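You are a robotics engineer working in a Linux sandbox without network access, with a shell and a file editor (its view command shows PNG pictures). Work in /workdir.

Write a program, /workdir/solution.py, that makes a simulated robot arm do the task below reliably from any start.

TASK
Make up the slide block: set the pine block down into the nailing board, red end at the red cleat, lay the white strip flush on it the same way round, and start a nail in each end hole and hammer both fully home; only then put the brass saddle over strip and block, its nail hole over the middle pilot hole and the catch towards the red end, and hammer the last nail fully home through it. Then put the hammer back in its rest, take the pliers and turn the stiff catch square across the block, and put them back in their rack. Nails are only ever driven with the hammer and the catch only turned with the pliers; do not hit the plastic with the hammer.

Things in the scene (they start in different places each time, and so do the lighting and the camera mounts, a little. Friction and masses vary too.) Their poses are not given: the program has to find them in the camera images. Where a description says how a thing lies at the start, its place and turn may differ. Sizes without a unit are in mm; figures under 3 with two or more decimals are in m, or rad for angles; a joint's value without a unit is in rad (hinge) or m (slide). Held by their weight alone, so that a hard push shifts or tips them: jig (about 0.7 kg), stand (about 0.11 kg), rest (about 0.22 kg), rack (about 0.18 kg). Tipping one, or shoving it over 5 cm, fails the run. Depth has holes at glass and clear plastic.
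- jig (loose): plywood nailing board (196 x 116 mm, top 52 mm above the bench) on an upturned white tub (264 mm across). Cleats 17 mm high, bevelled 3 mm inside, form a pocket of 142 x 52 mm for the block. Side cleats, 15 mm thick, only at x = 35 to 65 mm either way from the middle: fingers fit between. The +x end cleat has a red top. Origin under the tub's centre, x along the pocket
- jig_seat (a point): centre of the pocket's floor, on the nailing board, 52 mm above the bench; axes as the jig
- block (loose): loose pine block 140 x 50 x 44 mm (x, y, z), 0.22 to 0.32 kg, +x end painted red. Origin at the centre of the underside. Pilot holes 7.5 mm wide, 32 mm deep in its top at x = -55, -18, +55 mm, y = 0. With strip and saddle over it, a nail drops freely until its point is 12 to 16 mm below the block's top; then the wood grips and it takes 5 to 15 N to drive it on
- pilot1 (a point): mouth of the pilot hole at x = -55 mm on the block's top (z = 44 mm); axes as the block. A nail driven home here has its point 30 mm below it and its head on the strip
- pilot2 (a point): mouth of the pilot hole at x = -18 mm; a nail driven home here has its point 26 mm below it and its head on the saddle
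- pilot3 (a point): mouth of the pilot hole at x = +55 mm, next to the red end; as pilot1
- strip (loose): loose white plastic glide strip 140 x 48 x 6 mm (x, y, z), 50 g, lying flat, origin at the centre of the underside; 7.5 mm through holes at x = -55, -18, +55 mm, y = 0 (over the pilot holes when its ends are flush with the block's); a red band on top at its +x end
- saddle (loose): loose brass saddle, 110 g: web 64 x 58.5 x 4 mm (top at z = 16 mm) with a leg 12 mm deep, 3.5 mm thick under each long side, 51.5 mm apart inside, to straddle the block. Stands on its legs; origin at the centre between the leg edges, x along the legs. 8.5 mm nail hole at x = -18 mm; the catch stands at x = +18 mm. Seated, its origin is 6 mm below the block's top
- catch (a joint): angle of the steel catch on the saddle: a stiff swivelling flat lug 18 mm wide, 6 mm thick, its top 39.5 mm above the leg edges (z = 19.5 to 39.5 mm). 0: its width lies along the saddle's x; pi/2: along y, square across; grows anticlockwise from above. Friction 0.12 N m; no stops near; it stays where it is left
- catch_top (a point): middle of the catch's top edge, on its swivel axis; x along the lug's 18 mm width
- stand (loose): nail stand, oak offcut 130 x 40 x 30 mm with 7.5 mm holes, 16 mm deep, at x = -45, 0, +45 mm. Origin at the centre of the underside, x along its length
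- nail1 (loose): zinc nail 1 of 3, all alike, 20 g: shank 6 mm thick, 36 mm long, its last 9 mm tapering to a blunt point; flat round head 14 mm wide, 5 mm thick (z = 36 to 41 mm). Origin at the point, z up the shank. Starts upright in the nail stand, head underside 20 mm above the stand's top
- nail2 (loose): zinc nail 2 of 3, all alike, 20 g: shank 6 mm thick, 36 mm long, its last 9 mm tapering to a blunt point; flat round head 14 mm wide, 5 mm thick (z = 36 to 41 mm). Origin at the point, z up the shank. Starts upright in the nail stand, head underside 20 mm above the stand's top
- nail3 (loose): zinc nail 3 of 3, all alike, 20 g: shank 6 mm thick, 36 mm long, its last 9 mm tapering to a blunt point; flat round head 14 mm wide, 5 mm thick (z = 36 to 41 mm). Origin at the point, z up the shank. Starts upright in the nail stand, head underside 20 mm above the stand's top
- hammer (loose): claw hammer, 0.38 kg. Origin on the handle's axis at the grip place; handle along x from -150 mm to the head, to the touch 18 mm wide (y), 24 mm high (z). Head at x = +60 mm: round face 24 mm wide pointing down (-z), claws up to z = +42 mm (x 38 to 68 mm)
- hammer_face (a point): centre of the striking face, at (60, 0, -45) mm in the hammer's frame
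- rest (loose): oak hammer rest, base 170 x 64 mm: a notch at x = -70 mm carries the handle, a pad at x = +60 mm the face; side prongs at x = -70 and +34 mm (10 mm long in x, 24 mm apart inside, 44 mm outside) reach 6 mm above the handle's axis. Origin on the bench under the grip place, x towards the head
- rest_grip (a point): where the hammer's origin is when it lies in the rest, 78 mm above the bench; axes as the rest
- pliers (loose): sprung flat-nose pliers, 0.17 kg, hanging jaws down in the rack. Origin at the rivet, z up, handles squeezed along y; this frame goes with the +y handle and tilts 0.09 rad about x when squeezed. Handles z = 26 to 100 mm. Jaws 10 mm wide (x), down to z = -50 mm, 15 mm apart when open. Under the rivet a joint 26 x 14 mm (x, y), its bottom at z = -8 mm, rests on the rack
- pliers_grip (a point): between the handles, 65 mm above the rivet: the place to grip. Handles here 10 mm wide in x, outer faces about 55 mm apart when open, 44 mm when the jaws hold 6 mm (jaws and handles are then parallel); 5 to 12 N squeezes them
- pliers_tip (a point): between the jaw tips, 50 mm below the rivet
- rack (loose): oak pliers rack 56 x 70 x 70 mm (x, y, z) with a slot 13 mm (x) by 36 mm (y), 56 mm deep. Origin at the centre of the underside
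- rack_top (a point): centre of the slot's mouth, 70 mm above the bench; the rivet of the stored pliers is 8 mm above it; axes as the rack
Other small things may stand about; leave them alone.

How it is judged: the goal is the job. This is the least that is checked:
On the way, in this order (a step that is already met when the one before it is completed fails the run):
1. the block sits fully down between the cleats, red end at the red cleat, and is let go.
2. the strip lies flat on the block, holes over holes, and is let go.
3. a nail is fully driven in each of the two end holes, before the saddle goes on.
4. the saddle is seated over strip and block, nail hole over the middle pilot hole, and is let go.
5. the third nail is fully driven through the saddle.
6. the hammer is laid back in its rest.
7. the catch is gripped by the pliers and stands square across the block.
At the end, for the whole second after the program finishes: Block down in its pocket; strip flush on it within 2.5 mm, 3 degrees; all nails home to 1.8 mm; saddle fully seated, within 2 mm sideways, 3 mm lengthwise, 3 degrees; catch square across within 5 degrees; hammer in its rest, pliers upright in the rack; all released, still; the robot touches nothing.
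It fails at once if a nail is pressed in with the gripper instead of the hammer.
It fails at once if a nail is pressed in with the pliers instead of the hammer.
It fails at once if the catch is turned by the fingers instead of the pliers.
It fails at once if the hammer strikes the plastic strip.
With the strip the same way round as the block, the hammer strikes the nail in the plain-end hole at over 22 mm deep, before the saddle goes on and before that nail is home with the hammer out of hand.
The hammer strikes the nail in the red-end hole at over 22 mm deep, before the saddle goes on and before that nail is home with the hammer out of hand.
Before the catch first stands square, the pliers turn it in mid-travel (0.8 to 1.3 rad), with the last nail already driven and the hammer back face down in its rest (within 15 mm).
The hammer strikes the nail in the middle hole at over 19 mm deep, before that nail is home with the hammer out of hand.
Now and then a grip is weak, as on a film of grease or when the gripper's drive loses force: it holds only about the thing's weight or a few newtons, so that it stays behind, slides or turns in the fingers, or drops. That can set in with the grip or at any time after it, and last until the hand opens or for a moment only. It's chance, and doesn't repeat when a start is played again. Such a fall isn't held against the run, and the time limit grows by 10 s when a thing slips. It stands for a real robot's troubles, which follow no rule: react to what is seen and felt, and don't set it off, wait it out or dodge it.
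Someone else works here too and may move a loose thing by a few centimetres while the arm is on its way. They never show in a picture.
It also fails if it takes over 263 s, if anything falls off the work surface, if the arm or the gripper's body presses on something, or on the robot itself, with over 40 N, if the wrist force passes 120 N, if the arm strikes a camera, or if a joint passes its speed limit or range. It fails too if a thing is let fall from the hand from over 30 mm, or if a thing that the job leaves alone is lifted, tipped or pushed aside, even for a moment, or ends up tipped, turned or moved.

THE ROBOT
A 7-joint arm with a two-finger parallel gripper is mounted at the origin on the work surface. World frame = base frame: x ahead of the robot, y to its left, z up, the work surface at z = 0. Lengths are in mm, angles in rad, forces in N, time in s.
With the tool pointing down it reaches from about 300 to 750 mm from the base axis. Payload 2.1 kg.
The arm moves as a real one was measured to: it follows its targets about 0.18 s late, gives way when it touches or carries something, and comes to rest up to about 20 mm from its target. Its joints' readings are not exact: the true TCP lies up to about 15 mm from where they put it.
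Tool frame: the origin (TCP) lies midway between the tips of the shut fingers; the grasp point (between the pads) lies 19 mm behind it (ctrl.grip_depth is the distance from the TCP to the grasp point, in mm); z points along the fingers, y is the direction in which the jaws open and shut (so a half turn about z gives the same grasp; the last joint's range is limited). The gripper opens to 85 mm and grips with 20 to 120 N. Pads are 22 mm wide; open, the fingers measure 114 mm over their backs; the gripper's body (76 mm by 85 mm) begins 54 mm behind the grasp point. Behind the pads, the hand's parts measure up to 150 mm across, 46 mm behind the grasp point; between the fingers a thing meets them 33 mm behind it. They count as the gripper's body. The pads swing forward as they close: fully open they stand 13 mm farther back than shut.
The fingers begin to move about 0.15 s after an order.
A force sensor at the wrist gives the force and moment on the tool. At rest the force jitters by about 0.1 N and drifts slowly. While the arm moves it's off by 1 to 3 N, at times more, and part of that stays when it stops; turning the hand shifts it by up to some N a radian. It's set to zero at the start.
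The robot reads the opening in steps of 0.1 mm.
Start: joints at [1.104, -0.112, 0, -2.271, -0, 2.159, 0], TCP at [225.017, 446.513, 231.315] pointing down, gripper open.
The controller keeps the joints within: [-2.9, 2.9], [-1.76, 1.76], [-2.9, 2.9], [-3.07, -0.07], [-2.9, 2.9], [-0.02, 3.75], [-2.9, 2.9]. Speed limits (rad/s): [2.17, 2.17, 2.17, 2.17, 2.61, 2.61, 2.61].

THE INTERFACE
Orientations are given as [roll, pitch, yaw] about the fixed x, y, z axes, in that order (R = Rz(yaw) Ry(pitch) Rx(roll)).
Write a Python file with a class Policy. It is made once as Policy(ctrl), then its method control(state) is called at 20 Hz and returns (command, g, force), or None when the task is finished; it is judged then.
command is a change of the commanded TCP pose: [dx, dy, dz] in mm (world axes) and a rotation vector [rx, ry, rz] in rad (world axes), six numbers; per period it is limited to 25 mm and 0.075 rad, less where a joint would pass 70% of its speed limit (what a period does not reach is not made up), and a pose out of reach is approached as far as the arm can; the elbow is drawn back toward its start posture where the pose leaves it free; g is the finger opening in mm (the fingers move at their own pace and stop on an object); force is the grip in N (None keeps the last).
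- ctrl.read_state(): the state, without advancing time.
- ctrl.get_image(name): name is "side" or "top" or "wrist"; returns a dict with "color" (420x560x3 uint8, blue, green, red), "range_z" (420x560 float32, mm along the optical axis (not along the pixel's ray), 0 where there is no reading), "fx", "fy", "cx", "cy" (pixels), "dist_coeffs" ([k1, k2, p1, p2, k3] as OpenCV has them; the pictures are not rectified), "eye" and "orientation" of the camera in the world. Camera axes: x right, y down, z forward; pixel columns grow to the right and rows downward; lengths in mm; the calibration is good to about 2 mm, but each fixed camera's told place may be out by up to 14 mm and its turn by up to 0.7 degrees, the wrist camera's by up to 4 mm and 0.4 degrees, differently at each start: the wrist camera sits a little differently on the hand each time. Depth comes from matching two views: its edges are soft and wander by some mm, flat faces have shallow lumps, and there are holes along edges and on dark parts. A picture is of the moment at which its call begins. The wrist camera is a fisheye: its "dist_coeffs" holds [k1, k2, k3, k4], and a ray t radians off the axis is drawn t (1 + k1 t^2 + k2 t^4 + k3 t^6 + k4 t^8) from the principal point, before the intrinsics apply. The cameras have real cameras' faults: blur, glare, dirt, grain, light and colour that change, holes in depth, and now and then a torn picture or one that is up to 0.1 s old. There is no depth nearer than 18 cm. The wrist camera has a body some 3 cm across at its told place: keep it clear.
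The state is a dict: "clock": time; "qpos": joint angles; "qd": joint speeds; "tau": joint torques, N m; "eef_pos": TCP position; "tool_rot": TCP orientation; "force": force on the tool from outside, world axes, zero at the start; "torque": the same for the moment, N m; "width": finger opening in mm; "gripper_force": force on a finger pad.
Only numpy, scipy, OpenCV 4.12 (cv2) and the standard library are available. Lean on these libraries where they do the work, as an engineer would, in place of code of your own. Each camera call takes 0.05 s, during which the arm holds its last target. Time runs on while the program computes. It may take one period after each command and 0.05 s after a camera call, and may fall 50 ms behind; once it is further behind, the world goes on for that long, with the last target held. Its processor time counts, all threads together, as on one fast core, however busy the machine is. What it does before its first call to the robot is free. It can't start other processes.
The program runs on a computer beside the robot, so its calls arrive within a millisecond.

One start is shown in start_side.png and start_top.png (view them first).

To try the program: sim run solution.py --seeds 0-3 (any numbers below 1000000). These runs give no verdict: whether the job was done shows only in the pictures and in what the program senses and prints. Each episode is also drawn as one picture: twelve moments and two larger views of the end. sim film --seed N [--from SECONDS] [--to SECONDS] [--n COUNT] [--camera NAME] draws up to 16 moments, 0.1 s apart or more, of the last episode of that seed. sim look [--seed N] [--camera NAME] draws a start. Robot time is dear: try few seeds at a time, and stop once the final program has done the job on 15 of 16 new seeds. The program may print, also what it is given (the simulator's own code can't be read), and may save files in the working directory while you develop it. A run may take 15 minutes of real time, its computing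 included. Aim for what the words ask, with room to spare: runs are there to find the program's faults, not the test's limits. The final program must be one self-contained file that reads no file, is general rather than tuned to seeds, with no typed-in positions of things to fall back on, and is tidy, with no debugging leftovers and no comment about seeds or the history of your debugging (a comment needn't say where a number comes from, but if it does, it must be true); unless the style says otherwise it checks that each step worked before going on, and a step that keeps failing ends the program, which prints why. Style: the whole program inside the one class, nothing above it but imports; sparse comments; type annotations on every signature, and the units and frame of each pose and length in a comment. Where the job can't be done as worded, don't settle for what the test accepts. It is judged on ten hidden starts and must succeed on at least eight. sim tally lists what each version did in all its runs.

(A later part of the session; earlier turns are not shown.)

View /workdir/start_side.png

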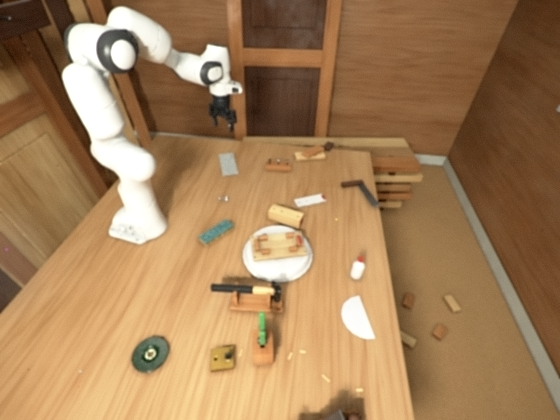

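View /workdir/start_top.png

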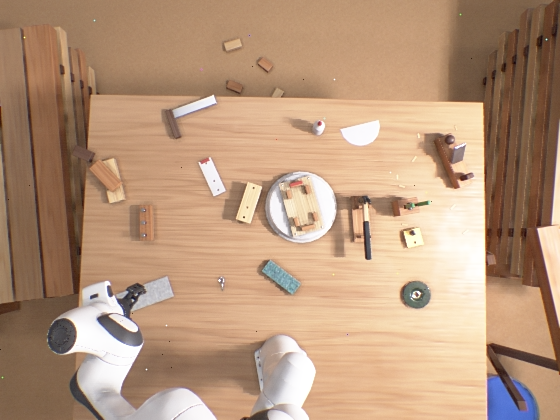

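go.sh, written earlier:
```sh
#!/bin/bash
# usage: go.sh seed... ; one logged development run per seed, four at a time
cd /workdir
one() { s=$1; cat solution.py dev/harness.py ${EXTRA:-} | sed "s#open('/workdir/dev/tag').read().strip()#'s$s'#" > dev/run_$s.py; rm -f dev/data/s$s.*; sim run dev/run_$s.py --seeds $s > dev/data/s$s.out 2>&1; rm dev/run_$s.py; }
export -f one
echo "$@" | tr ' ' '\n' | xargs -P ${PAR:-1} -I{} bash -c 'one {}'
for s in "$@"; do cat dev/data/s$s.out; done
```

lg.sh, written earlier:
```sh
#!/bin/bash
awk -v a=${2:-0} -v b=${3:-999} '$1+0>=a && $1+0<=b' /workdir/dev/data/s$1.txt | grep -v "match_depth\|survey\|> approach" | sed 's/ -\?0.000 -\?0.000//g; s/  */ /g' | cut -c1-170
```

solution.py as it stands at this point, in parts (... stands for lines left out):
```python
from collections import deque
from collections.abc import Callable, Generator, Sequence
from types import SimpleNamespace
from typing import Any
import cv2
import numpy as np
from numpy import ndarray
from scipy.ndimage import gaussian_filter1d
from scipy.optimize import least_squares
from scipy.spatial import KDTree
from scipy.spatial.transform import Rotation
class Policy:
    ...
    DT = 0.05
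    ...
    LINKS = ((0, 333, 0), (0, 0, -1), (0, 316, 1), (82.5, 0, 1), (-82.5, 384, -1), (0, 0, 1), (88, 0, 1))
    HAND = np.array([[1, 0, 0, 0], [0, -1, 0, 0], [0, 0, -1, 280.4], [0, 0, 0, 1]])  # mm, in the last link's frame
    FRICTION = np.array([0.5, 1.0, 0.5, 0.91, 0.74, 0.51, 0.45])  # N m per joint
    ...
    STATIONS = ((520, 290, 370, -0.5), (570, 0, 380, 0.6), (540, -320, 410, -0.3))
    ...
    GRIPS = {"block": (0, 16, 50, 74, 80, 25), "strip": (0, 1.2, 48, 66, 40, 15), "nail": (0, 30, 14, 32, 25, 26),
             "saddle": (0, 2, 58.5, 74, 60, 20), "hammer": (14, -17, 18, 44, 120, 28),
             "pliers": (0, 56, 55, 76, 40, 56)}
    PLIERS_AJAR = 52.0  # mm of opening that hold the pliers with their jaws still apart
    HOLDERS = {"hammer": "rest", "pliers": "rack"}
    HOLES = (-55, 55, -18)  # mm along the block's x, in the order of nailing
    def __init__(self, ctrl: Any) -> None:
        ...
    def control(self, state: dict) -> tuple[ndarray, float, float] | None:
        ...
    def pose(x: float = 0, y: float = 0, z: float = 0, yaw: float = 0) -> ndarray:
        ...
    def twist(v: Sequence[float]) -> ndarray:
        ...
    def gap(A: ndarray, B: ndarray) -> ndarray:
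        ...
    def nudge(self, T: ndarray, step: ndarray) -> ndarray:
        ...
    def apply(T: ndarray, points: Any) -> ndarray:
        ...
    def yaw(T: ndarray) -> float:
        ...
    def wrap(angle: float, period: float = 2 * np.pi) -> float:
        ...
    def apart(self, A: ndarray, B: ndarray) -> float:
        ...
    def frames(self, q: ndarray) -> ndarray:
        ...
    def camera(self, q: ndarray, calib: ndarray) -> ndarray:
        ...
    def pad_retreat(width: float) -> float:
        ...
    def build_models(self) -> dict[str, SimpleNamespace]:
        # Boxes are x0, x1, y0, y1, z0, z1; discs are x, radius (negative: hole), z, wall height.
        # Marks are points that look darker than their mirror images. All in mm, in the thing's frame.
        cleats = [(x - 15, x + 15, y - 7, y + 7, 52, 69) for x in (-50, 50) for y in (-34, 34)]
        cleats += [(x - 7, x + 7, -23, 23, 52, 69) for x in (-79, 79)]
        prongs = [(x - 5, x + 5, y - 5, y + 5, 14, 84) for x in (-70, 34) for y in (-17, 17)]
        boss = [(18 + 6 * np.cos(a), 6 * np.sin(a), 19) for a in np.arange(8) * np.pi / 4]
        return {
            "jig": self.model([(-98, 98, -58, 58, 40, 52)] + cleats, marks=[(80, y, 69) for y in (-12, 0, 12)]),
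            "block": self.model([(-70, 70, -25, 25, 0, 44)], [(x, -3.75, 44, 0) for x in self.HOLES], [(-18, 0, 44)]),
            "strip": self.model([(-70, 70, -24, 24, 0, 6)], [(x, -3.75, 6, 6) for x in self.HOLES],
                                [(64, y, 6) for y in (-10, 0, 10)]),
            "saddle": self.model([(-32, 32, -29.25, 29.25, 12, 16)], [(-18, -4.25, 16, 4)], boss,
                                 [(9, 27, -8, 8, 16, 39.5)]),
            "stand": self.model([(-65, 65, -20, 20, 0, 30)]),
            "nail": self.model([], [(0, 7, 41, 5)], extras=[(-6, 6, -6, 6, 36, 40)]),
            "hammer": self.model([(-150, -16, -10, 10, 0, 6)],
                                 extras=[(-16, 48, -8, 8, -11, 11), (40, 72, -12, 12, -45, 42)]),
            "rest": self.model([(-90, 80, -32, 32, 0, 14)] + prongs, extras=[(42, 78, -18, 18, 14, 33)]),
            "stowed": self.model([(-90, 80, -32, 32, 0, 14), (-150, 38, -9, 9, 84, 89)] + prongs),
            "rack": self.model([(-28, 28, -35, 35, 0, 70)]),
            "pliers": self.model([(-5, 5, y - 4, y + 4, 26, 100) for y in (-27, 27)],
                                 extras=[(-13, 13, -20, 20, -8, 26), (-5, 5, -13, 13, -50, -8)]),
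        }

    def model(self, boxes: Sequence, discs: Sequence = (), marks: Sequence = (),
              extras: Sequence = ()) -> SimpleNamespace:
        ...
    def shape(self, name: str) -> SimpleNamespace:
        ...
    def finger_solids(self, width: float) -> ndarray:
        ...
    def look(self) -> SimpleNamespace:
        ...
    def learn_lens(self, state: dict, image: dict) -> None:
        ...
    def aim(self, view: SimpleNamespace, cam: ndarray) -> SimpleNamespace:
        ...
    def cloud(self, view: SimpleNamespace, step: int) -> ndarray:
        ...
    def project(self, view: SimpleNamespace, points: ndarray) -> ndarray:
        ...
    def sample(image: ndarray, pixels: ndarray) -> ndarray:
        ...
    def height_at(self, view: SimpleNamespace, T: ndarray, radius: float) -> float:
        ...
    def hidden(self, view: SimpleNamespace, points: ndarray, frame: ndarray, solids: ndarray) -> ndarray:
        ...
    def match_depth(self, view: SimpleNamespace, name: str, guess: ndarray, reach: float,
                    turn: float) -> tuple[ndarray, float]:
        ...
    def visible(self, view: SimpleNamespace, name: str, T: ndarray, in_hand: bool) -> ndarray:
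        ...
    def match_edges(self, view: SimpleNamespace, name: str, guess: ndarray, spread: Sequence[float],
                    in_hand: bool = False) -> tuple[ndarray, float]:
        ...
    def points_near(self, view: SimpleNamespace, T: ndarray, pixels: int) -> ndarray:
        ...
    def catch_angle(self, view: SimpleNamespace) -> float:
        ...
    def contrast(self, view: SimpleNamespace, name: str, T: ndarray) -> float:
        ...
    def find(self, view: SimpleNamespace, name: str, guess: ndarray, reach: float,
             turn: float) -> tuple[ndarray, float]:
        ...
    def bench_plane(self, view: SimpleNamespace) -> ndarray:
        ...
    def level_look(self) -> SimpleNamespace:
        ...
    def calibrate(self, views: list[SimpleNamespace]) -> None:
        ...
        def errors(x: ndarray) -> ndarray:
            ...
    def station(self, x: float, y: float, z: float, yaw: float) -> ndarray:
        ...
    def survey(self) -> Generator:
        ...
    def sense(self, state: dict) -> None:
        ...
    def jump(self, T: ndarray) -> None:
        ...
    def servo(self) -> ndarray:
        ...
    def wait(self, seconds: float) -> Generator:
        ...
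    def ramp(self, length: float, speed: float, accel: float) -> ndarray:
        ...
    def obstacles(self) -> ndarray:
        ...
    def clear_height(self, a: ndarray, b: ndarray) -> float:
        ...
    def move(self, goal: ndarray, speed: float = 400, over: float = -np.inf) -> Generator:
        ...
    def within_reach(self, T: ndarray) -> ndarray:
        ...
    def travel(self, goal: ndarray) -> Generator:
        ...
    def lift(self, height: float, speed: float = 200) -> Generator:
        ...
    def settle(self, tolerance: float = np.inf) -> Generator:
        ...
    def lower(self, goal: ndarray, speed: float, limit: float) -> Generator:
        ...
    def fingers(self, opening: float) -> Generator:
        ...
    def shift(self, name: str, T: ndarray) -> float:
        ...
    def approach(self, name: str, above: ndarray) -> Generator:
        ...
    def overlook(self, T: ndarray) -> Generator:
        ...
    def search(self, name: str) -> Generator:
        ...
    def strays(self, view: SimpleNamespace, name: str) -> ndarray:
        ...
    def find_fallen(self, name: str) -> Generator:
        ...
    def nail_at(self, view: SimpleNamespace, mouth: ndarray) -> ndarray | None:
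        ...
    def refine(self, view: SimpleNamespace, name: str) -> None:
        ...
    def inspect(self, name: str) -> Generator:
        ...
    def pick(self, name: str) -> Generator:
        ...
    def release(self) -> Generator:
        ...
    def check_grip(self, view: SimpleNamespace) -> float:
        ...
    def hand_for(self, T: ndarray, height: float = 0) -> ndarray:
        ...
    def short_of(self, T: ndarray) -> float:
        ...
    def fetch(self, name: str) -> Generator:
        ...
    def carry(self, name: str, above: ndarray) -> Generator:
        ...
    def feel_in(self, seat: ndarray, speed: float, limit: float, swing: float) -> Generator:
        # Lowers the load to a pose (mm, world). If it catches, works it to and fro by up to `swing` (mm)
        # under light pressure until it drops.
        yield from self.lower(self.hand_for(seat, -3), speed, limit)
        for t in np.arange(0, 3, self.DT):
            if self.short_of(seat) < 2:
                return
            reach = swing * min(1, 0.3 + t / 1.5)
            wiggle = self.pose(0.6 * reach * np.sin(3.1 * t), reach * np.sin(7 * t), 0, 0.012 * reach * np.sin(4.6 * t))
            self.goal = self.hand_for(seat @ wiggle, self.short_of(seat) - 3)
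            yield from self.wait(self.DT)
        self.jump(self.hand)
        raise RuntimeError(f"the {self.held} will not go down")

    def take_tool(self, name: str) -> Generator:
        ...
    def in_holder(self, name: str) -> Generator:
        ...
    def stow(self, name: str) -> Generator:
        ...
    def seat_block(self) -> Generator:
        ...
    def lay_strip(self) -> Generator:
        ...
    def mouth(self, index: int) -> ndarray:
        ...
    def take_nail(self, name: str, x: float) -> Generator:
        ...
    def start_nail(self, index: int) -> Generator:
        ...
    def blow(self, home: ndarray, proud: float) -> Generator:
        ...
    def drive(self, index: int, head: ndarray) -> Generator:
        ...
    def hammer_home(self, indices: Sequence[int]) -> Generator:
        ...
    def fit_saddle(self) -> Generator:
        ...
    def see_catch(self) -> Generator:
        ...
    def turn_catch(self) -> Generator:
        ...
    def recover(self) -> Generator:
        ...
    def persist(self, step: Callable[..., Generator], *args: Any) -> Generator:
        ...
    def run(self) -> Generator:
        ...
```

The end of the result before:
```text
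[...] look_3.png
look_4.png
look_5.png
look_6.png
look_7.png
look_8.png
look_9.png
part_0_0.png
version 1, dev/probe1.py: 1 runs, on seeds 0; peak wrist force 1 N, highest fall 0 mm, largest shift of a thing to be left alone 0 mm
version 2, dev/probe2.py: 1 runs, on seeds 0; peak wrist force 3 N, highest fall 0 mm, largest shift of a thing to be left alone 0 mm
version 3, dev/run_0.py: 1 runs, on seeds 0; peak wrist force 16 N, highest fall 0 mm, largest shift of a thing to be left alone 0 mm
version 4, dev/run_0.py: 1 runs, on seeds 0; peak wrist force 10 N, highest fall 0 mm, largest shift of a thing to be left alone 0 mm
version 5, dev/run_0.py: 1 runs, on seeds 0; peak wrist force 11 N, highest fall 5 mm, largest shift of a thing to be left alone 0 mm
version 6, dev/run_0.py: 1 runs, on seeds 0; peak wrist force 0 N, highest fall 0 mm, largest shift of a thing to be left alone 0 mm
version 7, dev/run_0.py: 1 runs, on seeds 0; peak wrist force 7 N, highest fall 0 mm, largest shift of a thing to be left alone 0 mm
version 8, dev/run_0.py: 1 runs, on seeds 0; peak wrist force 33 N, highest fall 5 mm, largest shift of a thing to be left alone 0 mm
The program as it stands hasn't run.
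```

```bash
cd /workdir && bash dev/lg.sh 0 52 100 | head -120
```

View /workdir/start_side.png

```text
 52.43 settle () -> None z 148.70 err [-0.2 0.7 0.27] [ 1.82 -0.9 -0.51] F [ 0.52 -0.97 -0.21] w 11.6 24.3
 52.43 #24 look start_nail/approach
 52.43 match_edges (jig [481.87 8.76 -0.00 | -0.287]) -> ([482.06 8.54 0.00 | -0.292] 0.652)
 52.43 find (jig) -> ([482.06 8.54 0.00 | -0.292] 0.984)
 52.43 match_edges (strip [481.54 7.76 96.00 | -0.290]) -> ([481.94 7.63 96.00 | -0.312] 0.846)
 52.43 #25 look start_nail/refine
 52.43 match_edges (strip [481.54 7.76 96.00 | -0.290]) -> ([481.96 7.64 96.00 | -0.313] 0.865)
 53.13 settle (0.5) -> None z 136.45 err [-0.29 0.17 0.02] [0.86 1.5 3.18] F [ 0.89 -0.77 0.08] w 11.6 24.3
 54.18 lower ([534.50 -9.36 120.43 | -0.000 -0.001 -0.313] 25 2.5) -> False z 120.23 err [-0.17 0.31 -0.2 ] [0.56 0.71 0.61] F [ 0.7 -1. 0.31] w 11.6 24.3
 54.43 release () -> None z 120.12 err [-0.21 0.36 -0.31] [1.01 0.92 0.24] F [ 0.78 -0.62 0.53] w 25.0 0.0
 55.53 settle () -> None z 179.35 err [-0.66 0.65 -0.65] [-0.06 -0.34 -2.69] F [ 0.88 -0.98 -0.02] w 28.0 0.0
 55.53 #26 look start_nail
 55.53 nail_at ([534.28 -9.29 102.00 | -0.313]) -> [-0.45 4.22 14.86]
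 55.53 > hammer_home ((0 1))
 55.53 > take_tool (hammer)
 55.53 > in_holder (hammer)
 57.48 settle () -> None z 149.99 err [-0.76 -0.09 -0.01] [ 2.1 0.26 -0.66] F [ 0.88 -0.38 0.5 ] w 44.0 0.0
 57.48 #27 look hammer_home/take_tool/in_holder/approach
 57.48 match_edges (rest [469.78 -323.10 0.00 | 0.097]) -> ([469.62 -324.21 0.00 | 0.098] 0.925)
 57.48 find (rest) -> ([469.62 -324.21 0.00 | 0.098] 0.982)
 57.48 match_edges (hammer [469.62 -324.21 78.00 | 0.098]) -> ([468.88 -323.46 78.00 | 0.094] 0.885)
 57.48 height_at ([399.20 -330.06 90.00 | 0.094]) -> 91.34
 57.48 height_at ([439.02 -326.29 90.00 | 0.094]) -> 91.23
 57.48 height_at ([483.82 -322.05 90.00 | 0.094]) -> 89.15
 57.48 > pick (hammer)
 58.98 lower ([482.82 -322.14 61.21 | 0.094] 110 8) -> False z 61.49 err [-0.11 -0.35 0.28] [-1.14 0.48 0.08] F [ 0.83 -0.07 0.17] w 44.0 0.0
 59.18 settle (1) -> None z 61.36 err [-0.08 -0.3 0.15] [ 1.05 -0.95 -1.05] F [ 0.87 -0.34 -0.06] w 38.1 0.0
 59.78 fingers (0) -> None z 61.60 err [ 0.09 -0.11 0.4 ] [ 2.64 -2.36 0.52] F [0.47 0.15 1.67] w 16.1 118.1
 60.43 #28 look hammer_home/take_tool/pick
 60.43 match_edges (hammer [468.99 -323.45 105.07 | 0.002 0.001 0.098]) -> ([470.56 -323.13 105.26 | 0.002 0.004 0.098] 0.923)
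 60.43 match_edges (hammer [468.99 -323.45 105.07 | 0.002 0.001 0.098]) -> ([469.87 -322.94 107.58 | 0.002 0.007 0.098] 0.962)
 60.43 grip hammer [-12.44 0.17 16.62 | 0.000 0.005 0.001] 1.75
 63.48 settle () -> None z 176.53 err [ 0.31 -0.41 0.53] [-1.37 -0.52 -0.27] F [ 0.97 -0.33 -3.43] w 16.1 117.4
 63.48 #29 look hammer_home/approach
 63.48 match_edges (jig [482.06 8.54 0.00 | -0.292]) -> ([481.74 9.00 0.00 | -0.291] 0.545)
 63.48 find (jig) -> ([481.74 9.00 0.00 | -0.291] 0.996)
 63.48 match_edges (hammer [506.85 -40.82 193.14 | -0.001 0.004 -0.292]) -> ([506.29 -40.89 193.48 | -0.001 0.009 -0.295] 0.885)
 63.48 match_edges (hammer [506.85 -40.82 193.14 | -0.001 0.004 -0.292]) -> ([505.83 -40.39 196.00 | -0.001 -0.000 -0.293] 0.962)
 63.48 grip hammer [-12.95 -0.06 16.96 | -0.000 0.010 -0.002] 0.953
 63.48 nail_at ([429.62 24.55 102.00 | -0.313]) -> [ 0.29 2.83 14.9 ]
 63.48 nail_at ([534.28 -9.29 102.00 | -0.313]) -> [-0.39 4.02 14.79]
 63.48 > drive (0 [ 0.29 2.83 14.9 ])
 65.23 settle (1.2) -> None z 151.32 err [0.02 0.51 0.25] [ 2.12 -0.3 -1.16] F [ 0.75 -0.93 -3.78] w 16.1 117.4
 65.73 lower ([385.62 40.36 139.07 | -0.000 -0.010 -0.311] 25 2) -> True z 144.16 err [-0.26 -0.07 0. ] [-0.1 -0.79 -2.05] F [ 0.36 -0.86 -1.17] w 16.1 117.5
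 66.83 blow ([373.10 44.31 152.00 | -0.313] 8.98) -> 0.574 z 136.43 err [ 1.06 -1.58 0.05] [-1.43 -3.41 -4.4 ] F [ 0.28 -1.24 -2.45] w 16.1 117.4
 67.93 blow ([373.10 44.31 152.00 | -0.313] 0.574) -> -2.9 z 134.55 err [0.51 0.46 0.11] [-1.07 -8.28 -2.35] F [ 1.71 -1.04 -1.66] w 16.1 117.9
 68.43 > drive (1 [-0.39 4.02 14.79])
 70.13 settle (1.2) -> None z 151.99 err [-0.22 0.49 1.03] [-0.39 -0.26 1.86] F [ 1.06 -0.41 -3.55] w 16.1 117.9
 70.68 lower ([490.14 7.19 138.96 | -0.000 -0.010 -0.311] 25 2) -> True z 143.48 err [0.99 0.33 0. ] [-0.5 -1.91 1.57] F [ 0.14 -0.97 -0.85] w 16.1 118.2
 71.78 blow ([477.63 11.14 152.00 | -0.313] 8.28) -> -0.0445 z 136.27 err [ 0.5 -0.91 0.05] [-0.54 -3.95 -0.82] F [ 0.04 -1.45 -2.38] w 16.1 118.0
 72.88 blow ([477.63 11.14 152.00 | -0.313] -0.0445) -> -3.21 z 134.44 err [ 0.33 -0.13 0.07] [-0.14 -5.8 0.25] F [-0.32 -0.47 2.3 ] w 16.1 118.8
 74.73 settle () -> None z 176.78 err [-0.02 1.31 0.78] [ 0.64 -1.61 1.13] F [ 0.78 -0.67 -3.23] w 16.1 118.3
 74.73 #30 look hammer_home/approach
 74.73 match_edges (jig [481.74 9.00 0.00 | -0.291]) -> ([481.06 10.20 0.00 | -0.302] 0.537)
 74.73 find (jig) -> ([481.06 10.20 0.00 | -0.302] 0.993)
 74.73 match_edges (hammer [505.69 -38.72 193.72 | 0.001 0.009 -0.292]) -> ([505.86 -38.88 193.60 | 0.001 0.001 -0.296] 0.923)
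 74.73 match_edges (hammer [505.69 -38.72 193.72 | 0.001 0.009 -0.292]) -> ([504.84 -38.24 195.76 | 0.001 -0.025 -0.292] 0.923)
 74.73 grip hammer [-13.90 0.16 19.00 | -0.000 -0.024 -0.002] 3.96
 74.73 nail_at ([429.62 24.55 102.00 | -0.313]) -> [ 0.54 -0.41 4.97]
 74.73 nail_at ([534.28 -9.29 102.00 | -0.313]) -> [0.68 2.21 4.87]
 74.73 > stow (hammer)
 74.73 > take_tool (hammer)
 77.63 settle () -> None z 111.52 err [-0.23 -1.02 2.85] [-1.63 0.19 0.75] F [ 0.44 -0.39 -3.59] w 16.1 118.2
 77.63 #31 look stow/approach
 77.63 match_edges (rest [469.62 -322.69 0.00 | 0.103]) -> ([469.83 -324.16 -0.00 | 0.099] 0.786)
 77.63 find (rest) -> ([469.83 -324.16 -0.00 | 0.099] 0.97)
 77.63 match_edges (hammer [508.14 -361.59 130.85 | -0.002 0.000 0.099]) -> ([508.73 -361.10 131.03 | -0.002 0.003 0.101] 1)
 77.63 match_edges (hammer [508.14 -361.59 130.85 | -0.002 0.000 0.099]) -> ([508.64 -361.04 131.57 | -0.002 -0.001 0.102] 1)
 77.63 grip hammer [-13.26 0.59 19.19 | -0.000 -0.021 0.000] 0.967
 79.13 settle (0.7) -> None z 82.38 err [-0.02 -0.26 -0.15] [ 0.07 -0.97 -0.66] F [ 0.9 -0.41 -3.23] w 16.1 118.3
 79.83 lower ([482.68 -323.48 55.53 | 0.000 0.021 0.099] 45 4) -> True z 61.35 err [-0.42 -0.08 0. ] [ 0.31 1. -0.47] F [-8.63 3.93 29.25] w 16.1 124.0
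 82.83 !! feel_in the hammer will not go down
 82.83 !! stow the hammer will not go down
 82.83 > recover ()
 83.43 > stow (hammer)
 83.43 > take_tool (hammer)
 85.93 settle () -> None z 111.70 err [-0.52 -0.19 3.17] [-1.6 0.04 -1.32] F [ 0.71 -0.26 -3.47] w 16.1 118.3
 85.93 #32 look recover/stow/approach
 85.93 match_edges (rest [469.83 -324.16 -0.00 | 0.128]) -> ([469.52 -324.71 -0.00 | 0.131] 0.815)
 85.93 find (rest) -> ([469.52 -324.71 -0.00 | 0.131] 0.979)
 85.93 match_edges (hammer [508.08 -360.65 131.17 | -0.002 0.000 0.097]) -> ([508.04 -360.58 131.25 | -0.002 -0.001 0.098] 1)
 85.93 match_edges (hammer [508.08 -360.65 131.17 | -0.002 0.000 0.097]) -> ([507.76 -360.43 132.50 | -0.002 -0.011 0.099] 1)
 85.93 grip hammer [-13.30 0.67 19.27 | -0.000 -0.022 0.000] 0.163
 87.43 settle (0.7) -> None z 82.30 err [-0.29 -0.33 -0.13] [ 0.06 -0.35 0.01] F [ 0.29 -0.35 -3.91] w 16.1 118.3
 88.13 lower ([482.36 -323.70 55.44 | 0.000 0.022 0.130] 45 4) -> True z 61.34 err [-0.34 -0.29 0. ] [ 0.31 0.48 -0.66] F [-8.23 3.89 25.53] w 16.1 123.3
 91.13 !! feel_in the hammer will not go down
 91.13 !! stow the hammer will not go down
 91.13 !! recover the hammer will not go down
 91.13 > recover ()
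 91.73 > stow (hammer)
 91.73 > take_tool (hammer)
 94.23 settle () -> None z 111.94 err [-0.09 0.3 3.5 ] [-0.8 -0.78 2.06] F [ 0.82 -0.54 -2.62] w 16.1 118.2
 94.23 #33 look recover/stow/approach
 94.23 match_edges (rest [469.22 -324.71 -0.00 | 0.162]) -> ([469.27 -325.00 -0.00 | 0.151] 0.815)
 94.23 find (rest) -> ([469.27 -325.00 -0.00 | 0.151] 0.987)
 94.23 match_edges (hammer [509.33 -359.53 131.49 | -0.001 -0.001 0.133]) -> ([509.31 -359.52 131.57 | -0.001 -0.002 0.133] 1)
 94.23 match_edges (hammer [509.33 -359.53 131.49 | -0.001 -0.001 0.133]) -> ([509.04 -359.39 132.77 | -0.001 -0.012 0.134] 1)
 94.23 grip hammer [-13.31 0.68 19.35 | -0.000 -0.023 0.001] 0.127
 95.73 settle (0.7) -> None z 82.49 err [ 0. -0.47 0.13] [-0.32 -1.16 -0.26] F [ 1.12 -0.55 -3.48] w 16.1 118.3
 96.48 lower ([482.09 -323.74 55.35 | 0.000 0.023 0.150] 45 4) -> True z 61.41 err [-0.43 -0.15 0. ] [ 0.4 0.66 -0.68] F [-4.1 2.62 2.26] w 16.1 119.3
 99.48 !! feel_in the hammer will not go down
 99.48 !! stow the hammer will not go down
 99.48 !! recover the hammer will not go down
 99.48 > recover ()
```

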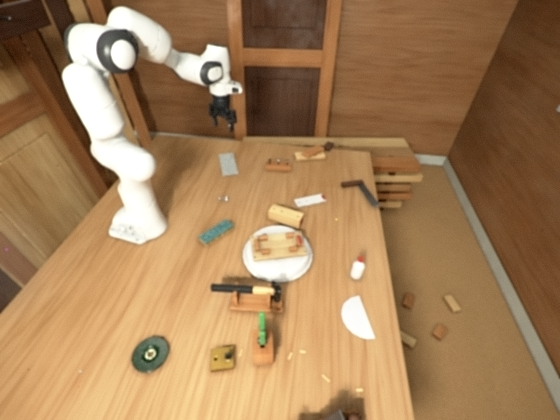

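```bash
cd /workdir && python3 - <<'E'
s=open('solution.py').read()
s=s.replace("self.model([(-150, -16, -10, 10, 0, 6)],","self.model([(-150, -16, -10, 10, 2.5, 8.5)],")
s=s.replace("if self.short_of(seat) < 2:\n                return","if self.short_of(seat) < (6 if self.held in self.HOLDERS else 2.5):\n                return")
open('solution.py','w').write(s)
E
bash dev/go.sh 0; bash dev/lg.sh 0 74 263 | grep -v "match_edges\|height_at" | head -150
```

```text
seed 0: stopped at 176.62 s: the program stopped with an error, or used up its computing time (176.62 s, 0.47 s of it while the program computed)
  peaks (forces smoothed over 0.04 s; joint_speed as a share of its limit): {'wrist_N': 33.3, 'joint_speed': 0.57}
  printed:
    Traceback (most recent call last):
      File "/workdir/dev/run_0.py", line 1150, in control
        else: self._dump()
              ~~~~~~~~~~^^
      File "/workdir/dev/run_0.py", line 1155, in _dump
        _pk.dump((self._log, self._ims), open(self._name() + '.pkl', 'wb'))
        ~~~~~~~~^^^^^^^^^^^^^^^^^^^^^^^^^^^^^^^^^^^^^^^^^^^^^^^^^^^^^^^^^^^
    OSError: [Errno 27] File too large
    fit_saddle, try 1: the saddle slipped out of the fingers
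    fit_saddle, try 2: the saddle will not go down
    fit_saddle, try 3: the saddle will not go down
seed 0 drawn, picture: /workdir/pics/film_9_0.png
1 run
 75.28 settle () -> None z 177.26 err [-0.44 2.28 1.26] [-0.74 -1.18 0.07] F [ 0.89 -0.35 -3.45] w 16.1 118.4
 75.28 #30 look hammer_home/approach
 75.28 find (jig) -> ([479.28 9.38 -0.00 | -0.294] 0.978)
 75.28 grip hammer [-15.01 0.25 16.96 | 0.000 -0.027 -0.001] 2.05
 75.28 nail_at ([430.63 23.99 102.00 | -0.309]) -> [-0.66 -0.66 4.99]
 75.28 nail_at ([535.42 -9.47 102.00 | -0.309]) -> [-0.14 1.46 4.79]
 75.28 > stow (hammer)
 75.28 > take_tool (hammer)
 78.47 settle () -> None z 110.99 err [-0.04 -0.24 0.34] [ 1.58 -0.99 1.98] F [ 0.98 -0.53 -3.41] w 16.1 118.3
 78.47 #31 look stow/approach
 78.47 find (rest) -> ([469.40 -324.50 -0.00 | 0.097] 0.972)
 78.47 grip hammer [-14.54 0.66 17.06 | -0.000 -0.026 0.001] 0.765
 80.03 settle (0.7) -> None z 84.60 err [ 0.03 -0.09 0.04] [ 0.46 -1.49 -0.73] F [ 0.46 -0.51 -3.44] w 16.1 118.3
 80.83 lower ([483.49 -323.80 57.56 | 0.000 0.026 0.096] 45 4) -> True z 61.48 err [-0.52 -0.39 0. ] [-0.16 1.08 -0.81] F [-7.37 3.75 22.51] w 16.1 123.1
 80.83 feel_in ([469.40 -324.50 78.00 | 0.097] 45 4 3) -> None z 61.48 err [-0.52 -0.39 0. ] [-0.16 1.08 -0.81] F [-7.37 3.75 22.51] w 16.1 123.1
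 81.17 release () -> None z 61.86 err [ 0.25 -0.36 0.38] [-0.32 -1.19 -0.58] F [ 0.17 -0.46 0.36] w 39.9 0.0
 81.88 > in_holder (hammer)
 82.92 settle () -> None z 150.18 err [-0.13 -0.71 0.18] [-2.22 0.17 -0.6 ] F [ 0.88 -0.76 0.18] w 40.0 0.0
 82.92 #32 look stow/in_holder/approach
 82.92 find (rest) -> ([468.95 -324.51 -0.00 | 0.095] 0.983)
 82.92 > fit_saddle ()
 82.92 > carry (saddle [35.00 0.00 125.00 | 0.000])
 82.92 > fetch (saddle)
 84.67 settle () -> None z 75.98 err [-0.04 -0.45 1.98] [-0.58 -0.66 -1.44] F [ 0.98 -0.65 0.19] w 74.0 0.0
 84.67 #33 look fit_saddle/carry/fetch/approach
 84.67 find (saddle) -> ([494.44 -450.88 0.00 | -0.099] 0.994)
 84.67 > pick (saddle)
 86.03 lower ([494.44 -450.88 -2.72 | -0.099] 110 8) -> False z -2.22 err [ 0.28 -0.2 0.5 ] [-0.56 -0.91 -0.44] F [ 0.62 -0.33 0.16] w 74.0 0.0
 86.08 settle (1) -> None z -2.35 err [ 0.24 -0.14 0.37] [-0.43 -0.76 -0.4 ] F [ 0.54 -0.42 0.18] w 74.0 0.0
 86.67 fingers (0) -> None z -2.22 err [ 0.38 -0.07 0.5 ] [ 0.05 -1.39 1.44] F [0.4 0.53 2.9 ] w 57.0 64.2
 87.28 #34 look fit_saddle/carry/fetch/pick
 87.28 grip saddle [-0.68 -0.21 2.24 | 0.000 0.001 0.005] 0.634
 87.58 !! approach the saddle slipped out of the fingers
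 87.58 !! carry the saddle slipped out of the fingers
 87.58 !! fit_saddle the saddle slipped out of the fingers
 87.58 > recover ()
 88.12 fingers (67.08) -> None z 25.49 err [ 0.13 -0.06 0.59] [-0.39 -0.25 0.14] F [ 0.94 -0.75 0.56] w 67.1 0.0
 88.72 > fit_saddle ()
 88.72 > carry (saddle [35.00 0.00 125.00 | 0.000])
 88.72 > fetch (saddle)
 88.72 > find_fallen (saddle)
 88.72 > overlook ([494.07 -450.99 20.55 | 0.001 -0.000 -0.094])
 90.62 settle () -> None z 238.46 err [-1.16 -0.64 -0.35] [-0.53 -0.57 -1.24] F [ 0.29 -1.2 -0.11] w 74.0 0.0
 90.62 #35 look fit_saddle/carry/fetch/find_fallen/overlook
 90.62 find (saddle) -> ([2.35 -0.99 -16.00 | -0.090] 1)
 90.62 find (saddle) -> ([0.00 0.00 -16.00 | 0.000] 0)
 90.62 find (saddle) -> ([18.21 10.42 -16.00 | 1.785] 0.513)
 90.62 find (saddle) -> ([-4.14 3.46 -16.00 | -0.084] 0.776)
 92.17 settle () -> None z 70.11 err [ 0.62 0.51 -0.79] [ 2.33 -0.88 -3.5 ] F [ 0.89 -0.2 0.18] w 74.0 0.0
 92.17 #36 look fit_saddle/carry/fetch
 92.17 > pick (saddle)
 93.53 lower ([491.62 -450.59 -2.82 | -0.004 -0.003 -0.093] 110 8) -> False z -2.89 err [-0.15 -0.03 -0.07] [ 0.26 -0.64 0.34] F [ 0.71 -0.55 0.31] w 74.0 0.0
 93.58 settle (1) -> None z -3.00 err [-0.2 0. -0.18] [ 0.38 -0.51 0.11] F [ 0.43 -0.32 0.27] w 74.0 0.0
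 94.17 fingers (0) -> None z -2.76 err [-0.22 0.03 0.07] [ 0.7 0.03 -0.08] F [-0.06 -0.22 1.89] w 57.0 64.5
 94.78 #37 look fit_saddle/carry/fetch/pick
 94.78 grip saddle [0.08 -0.14 2.59 | -0.000 -0.001 0.005] 0.469
 98.17 settle () -> None z 121.95 err [-0.18 0.47 -0.46] [-2.14 1.17 0.68] F [ 0.82 -0.85 -1.34] w 57.0 64.3
 98.17 #38 look fit_saddle/carry/approach
 98.17 find (jig) -> ([478.66 9.21 -0.00 | -0.290] 0.981)
 98.17 grip saddle [5.19 -0.28 6.83 | -0.001 -0.260 0.002] 19.62
 98.17 #39 look fit_saddle/refine
100.78 settle (0.4) -> None z 100.50 err [-0.12 0.33 -0.23] [-0.01 0.83 0.79] F [ 0.8 -0.73 -1.01] w 57.0 64.3
101.33 lower ([476.28 9.77 81.73 | 0.000 0.260 -0.294] 18 3) -> True z 95.57 err [0.09 0.51 0. ] [ 0.35 -0.45 0.61] F [-0.38 -0.75 3.7 ] w 57.0 64.8
104.33 !! feel_in the saddle will not go down
104.33 !! fit_saddle the saddle will not go down
104.33 > recover ()
104.92 > fit_saddle ()
104.92 > carry (saddle [35.00 0.00 125.00 | 0.000])
104.92 > fetch (saddle)
105.88 settle () -> None z 119.90 err [0.21 1.38 0.17] [ 0.99 -0.51 -0.29] F [ 0.83 -0.57 -1.05] w 57.0 64.3
105.88 #40 look fit_saddle/carry/approach
105.88 find (jig) -> ([481.64 8.45 -0.00 | -0.289] 0.986)
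105.88 grip saddle [4.35 -0.16 6.67 | 0.002 -0.260 -0.007] 1.31
105.88 #41 look fit_saddle/refine
107.33 settle (0.4) -> None z 100.99 err [ 0.06 -0.34 0.32] [ 0.03 -0.03 -0.76] F [ 0.84 -0.88 -1.33] w 57.0 64.3
107.83 lower ([478.74 8.89 81.67 | 0.000 0.260 -0.285] 18 3) -> True z 95.53 err [ 0.03 -0.25 0. ] [-0.05 -0.09 0.41] F [-0.34 -0.84 4.67] w 57.0 64.9
110.83 !! feel_in the saddle will not go down
110.83 !! fit_saddle the saddle will not go down
110.83 > recover ()
111.42 > fit_saddle ()
111.42 > carry (saddle [35.00 0.00 125.00 | 0.000])
111.42 > fetch (saddle)
112.42 settle () -> None z 120.07 err [-0.16 1.75 0.4 ] [ 1.28 -0.52 1.78] F [ 0.61 -0.77 -1.06] w 57.0 64.3
112.42 #42 look fit_saddle/carry/approach
112.42 find (jig) -> ([482.09 8.29 -0.00 | -0.289] 0.988)
112.42 grip saddle [-0.56 -0.91 -4.13 | -0.001 0.126 -0.007] 31.18
112.42 #43 look fit_saddle/refine
114.67 settle (0.4) -> None z 110.35 err [ 0.26 -0.22 0.18] [-0.34 -1.08 0.35] F [ 0.96 -0.91 -0.68] w 57.0 64.3
116.17 lower ([484.67 7.96 91.17 | 0.000 -0.126 -0.284] 18 3) -> False z 91.17 err [0.06 0.06 0.01] [ 0.2 0. -0.54] F [ 0.81 -1.54 -0.72] w 57.0 64.3
116.17 feel_in ([484.38 7.09 90.00 | -0.291] 18 3 2) -> None z 91.17 err [0.06 0.06 0.01] [ 0.2 0. -0.54] F [ 0.81 -1.54 -0.72] w 57.0 64.3
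116.42 release () -> None z 91.18 err [ 0.06 -0.01 0.01] [ 0.19 -0. -0.68] F [ 0.87 -1.09 0.13] w 69.3 0.0
116.42 > inspect (saddle)
118.03 settle () -> None z 168.31 err [-0.14 1.33 0.31] [ 0.65 -0.55 2.05] F [ 0.74 -0.4 0.15] w 70.0 0.0
118.03 #44 look fit_saddle/inspect
118.03 find (saddle) -> ([483.03 7.75 90.00 | -0.284] 1)
118.03 #45 look fit_saddle/inspect/refine
118.03 > start_nail (2)
118.03 > take_nail (nail3 45)
120.83 settle () -> None z 107.87 err [ 0.5 0.41 -0.13] [-1.81 -3.21 -0.89] F [ 0.45 -0.76 0.06] w 32.0 0.0
120.83 #46 look start_nail/take_nail/approach
120.83 find (stand) -> ([440.20 460.07 -0.00 | 0.094] 1)
120.83 nail_at ([485.00 464.31 30.00 | 0.094]) -> [-0.73 0.06 24.86]
120.83 > pick (nail3)
122.08 lower ([484.58 463.96 44.29 | 0.094] 110 8) -> False z 44.84 err [0.17 0.34 0.56] [ 0.49 -1.2 -1.41] F [ 0.78 -0.52 -0.15] w 32.0 0.0
122.12 settle (1) -> None z 44.78 err [0.15 0.3 0.49] [ 0.32 -1.17 -2.16] F [ 1.16 -0.24 0.33] w 32.0 0.0
122.72 fingers (0) -> None z 44.25 err [-0.17 0.18 -0.03] [-0.75 -0.48 -3.57] F [ 1.11 -0.3 0.77] w 11.6 24.3
123.33 #47 look start_nail/take_nail/pick
123.33 grip nail3 [0.14 0.00 -30.25 | 0.000] 0
126.47 settle () -> None z 152.90 err [-0.37 -0.12 0.65] [-0.54 0.1 1.19] F [ 0.93 -0.48 0.2 ] w 11.6 24.3
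126.47 #48 look start_nail/approach
126.47 find (jig) -> ([481.32 8.44 -0.00 | -0.293] 0.992)
126.47 #49 look start_nail/refine
127.28 settle (0.5) -> None z 140.30 err [ 0.11 -0.26 0.05] [ 0.04 -0.35 0.78] F [ 1.02 -0.83 -0.17] w 11.6 24.3
128.53 lower ([465.77 12.82 120.25 | -0.279] 25 2.5) -> False z 120.16 err [-0.14 -0.07 -0.09] [-0.08 0.53 -0.55] F [ 1.31 -0.72 0.57] w 11.6 24.3
128.78 release () -> None z 120.16 err [-0.14 -0.14 -0.09] [-0.22 0.53 -0.31] F [ 1.11 -0.79 0.33] w 25.0 0.0
129.88 settle () -> None z 183.26 err [-0.69 0.47 -0.74] [ 0.55 -0.07 -1.61] F [ 0.93 -0.5 0.34] w 28.0 0.0
129.88 #50 look start_nail
129.88 nail_at ([465.92 12.77 106.00 | -0.279]) -> [-0.09 2.66 9.54]
129.88 > hammer_home ((2))
129.88 > take_tool (hammer)
129.88 > in_holder (hammer)
131.88 settle () -> None z 150.03 err [-0.73 -0.01 0.03] [ 2.38 0.09 -1.33] F [ 0.85 -0.13 0.06] w 44.0 0.0
131.88 #51 look hammer_home/take_tool/in_holder/approach
131.88 find (rest) -> ([468.72 -324.57 -0.00 | 0.097] 0.993)
131.88 > pick (hammer)
133.38 lower ([483.20 -324.31 61.21 | 0.094] 110 8) -> False z 61.67 err [ 0.03 -0.61 0.46] [-0.52 -0.83 -0.87] F [ 1.23 -0.29 0.47] w 44.0 0.0
133.43 settle (1) -> None z 61.53 err [-0.1 -0.52 0.32] [-0.34 -0.56 -0.88] F [ 1.36 -0.17 0.53] w 44.0 0.0
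134.03 fingers (0) -> None z 61.60 err [ 0.02 -0.29 0.39] [ 2.32 -2.35 1.37] F [0.6 0.24 1.59] w 16.1 118.1
134.68 #52 look hammer_home/take_tool/pick
134.68 grip hammer [-14.33 0.47 16.61 | 0.000 0.007 0.000] 0.837
137.68 settle () -> None z 176.73 err [ 0.48 -0.34 0.73] [-1.4 -0.88 -0.12] F [ 1.11 -0.92 -3.5 ] w 16.1 117.3
137.68 #53 look hammer_home/approach
137.68 find (jig) -> ([480.53 9.66 -0.00 | -0.290] 0.986)
137.68 grip hammer [-14.55 0.22 16.65 | -0.000 0.005 -0.001] 0.437
137.68 nail_at ([465.92 12.77 106.00 | -0.279]) -> [0.95 2.17 9.3 ]
137.68 > drive (2 [0.95 2.17 9.3 ])
139.32 settle (1.2) -> None z 149.93 err [0.11 0.69 0.2 ] [ 1.54 -0.45 -0.06] F [ 0.82 -0.71 -3.51] w 16.1 117.3
139.78 lower ([423.01 26.00 137.73 | 0.000 -0.005 -0.278] 25 2) -> True z 143.79 err [-0.46 0.12 0. ] [-0.96 -0.19 -0.93] F [-0.92 -0.9 0.9 ] w 16.1 117.8
140.88 blow ([409.00 30.23 156.00 | -0.279] 4.35) -> -0.826 z 141.32 err [1.61 0.12 0.12] [-2.09 -8.18 -0.09] F [ 1.2 -0.53 -1.42] w 16.1 117.4
141.88 blow ([409.00 30.23 156.00 | -0.279] -0.826) -> -2.59 z 138.52 err [ 0.36 -0. 0.08] [-0.58 -5.84 -0.31] F [-2.4 -0.41 6.65] w 16.1 118.9
144.03 settle () -> None z 176.98 err [-0.68 1.14 0.98] [0.7 0.25 1.53] F [ 0.67 -0.58 -3.23] w 16.1 117.9
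144.03 #54 look hammer_home/approach
144.03 find (jig) -> ([479.35 9.77 -0.00 | -0.302] 0.979)
144.03 grip hammer [-14.62 0.27 17.36 | -0.000 -0.012 -0.002] 1.6
144.03 nail_at ([465.92 12.77 106.00 | -0.279]) -> [0.4 1.02 5.35]
144.03 > stow (hammer)
144.03 > take_tool (hammer)
146.93 settle () -> None z 113.38 err [-0.25 -0.8 2.92] [-1.35 -0.52 0.97] F [ 1.03 -0.38 -3.39] w 16.1 117.8
146.93 #55 look stow/approach
146.93 find (rest) -> ([469.54 -324.51 -0.00 | 0.097] 0.983)
```

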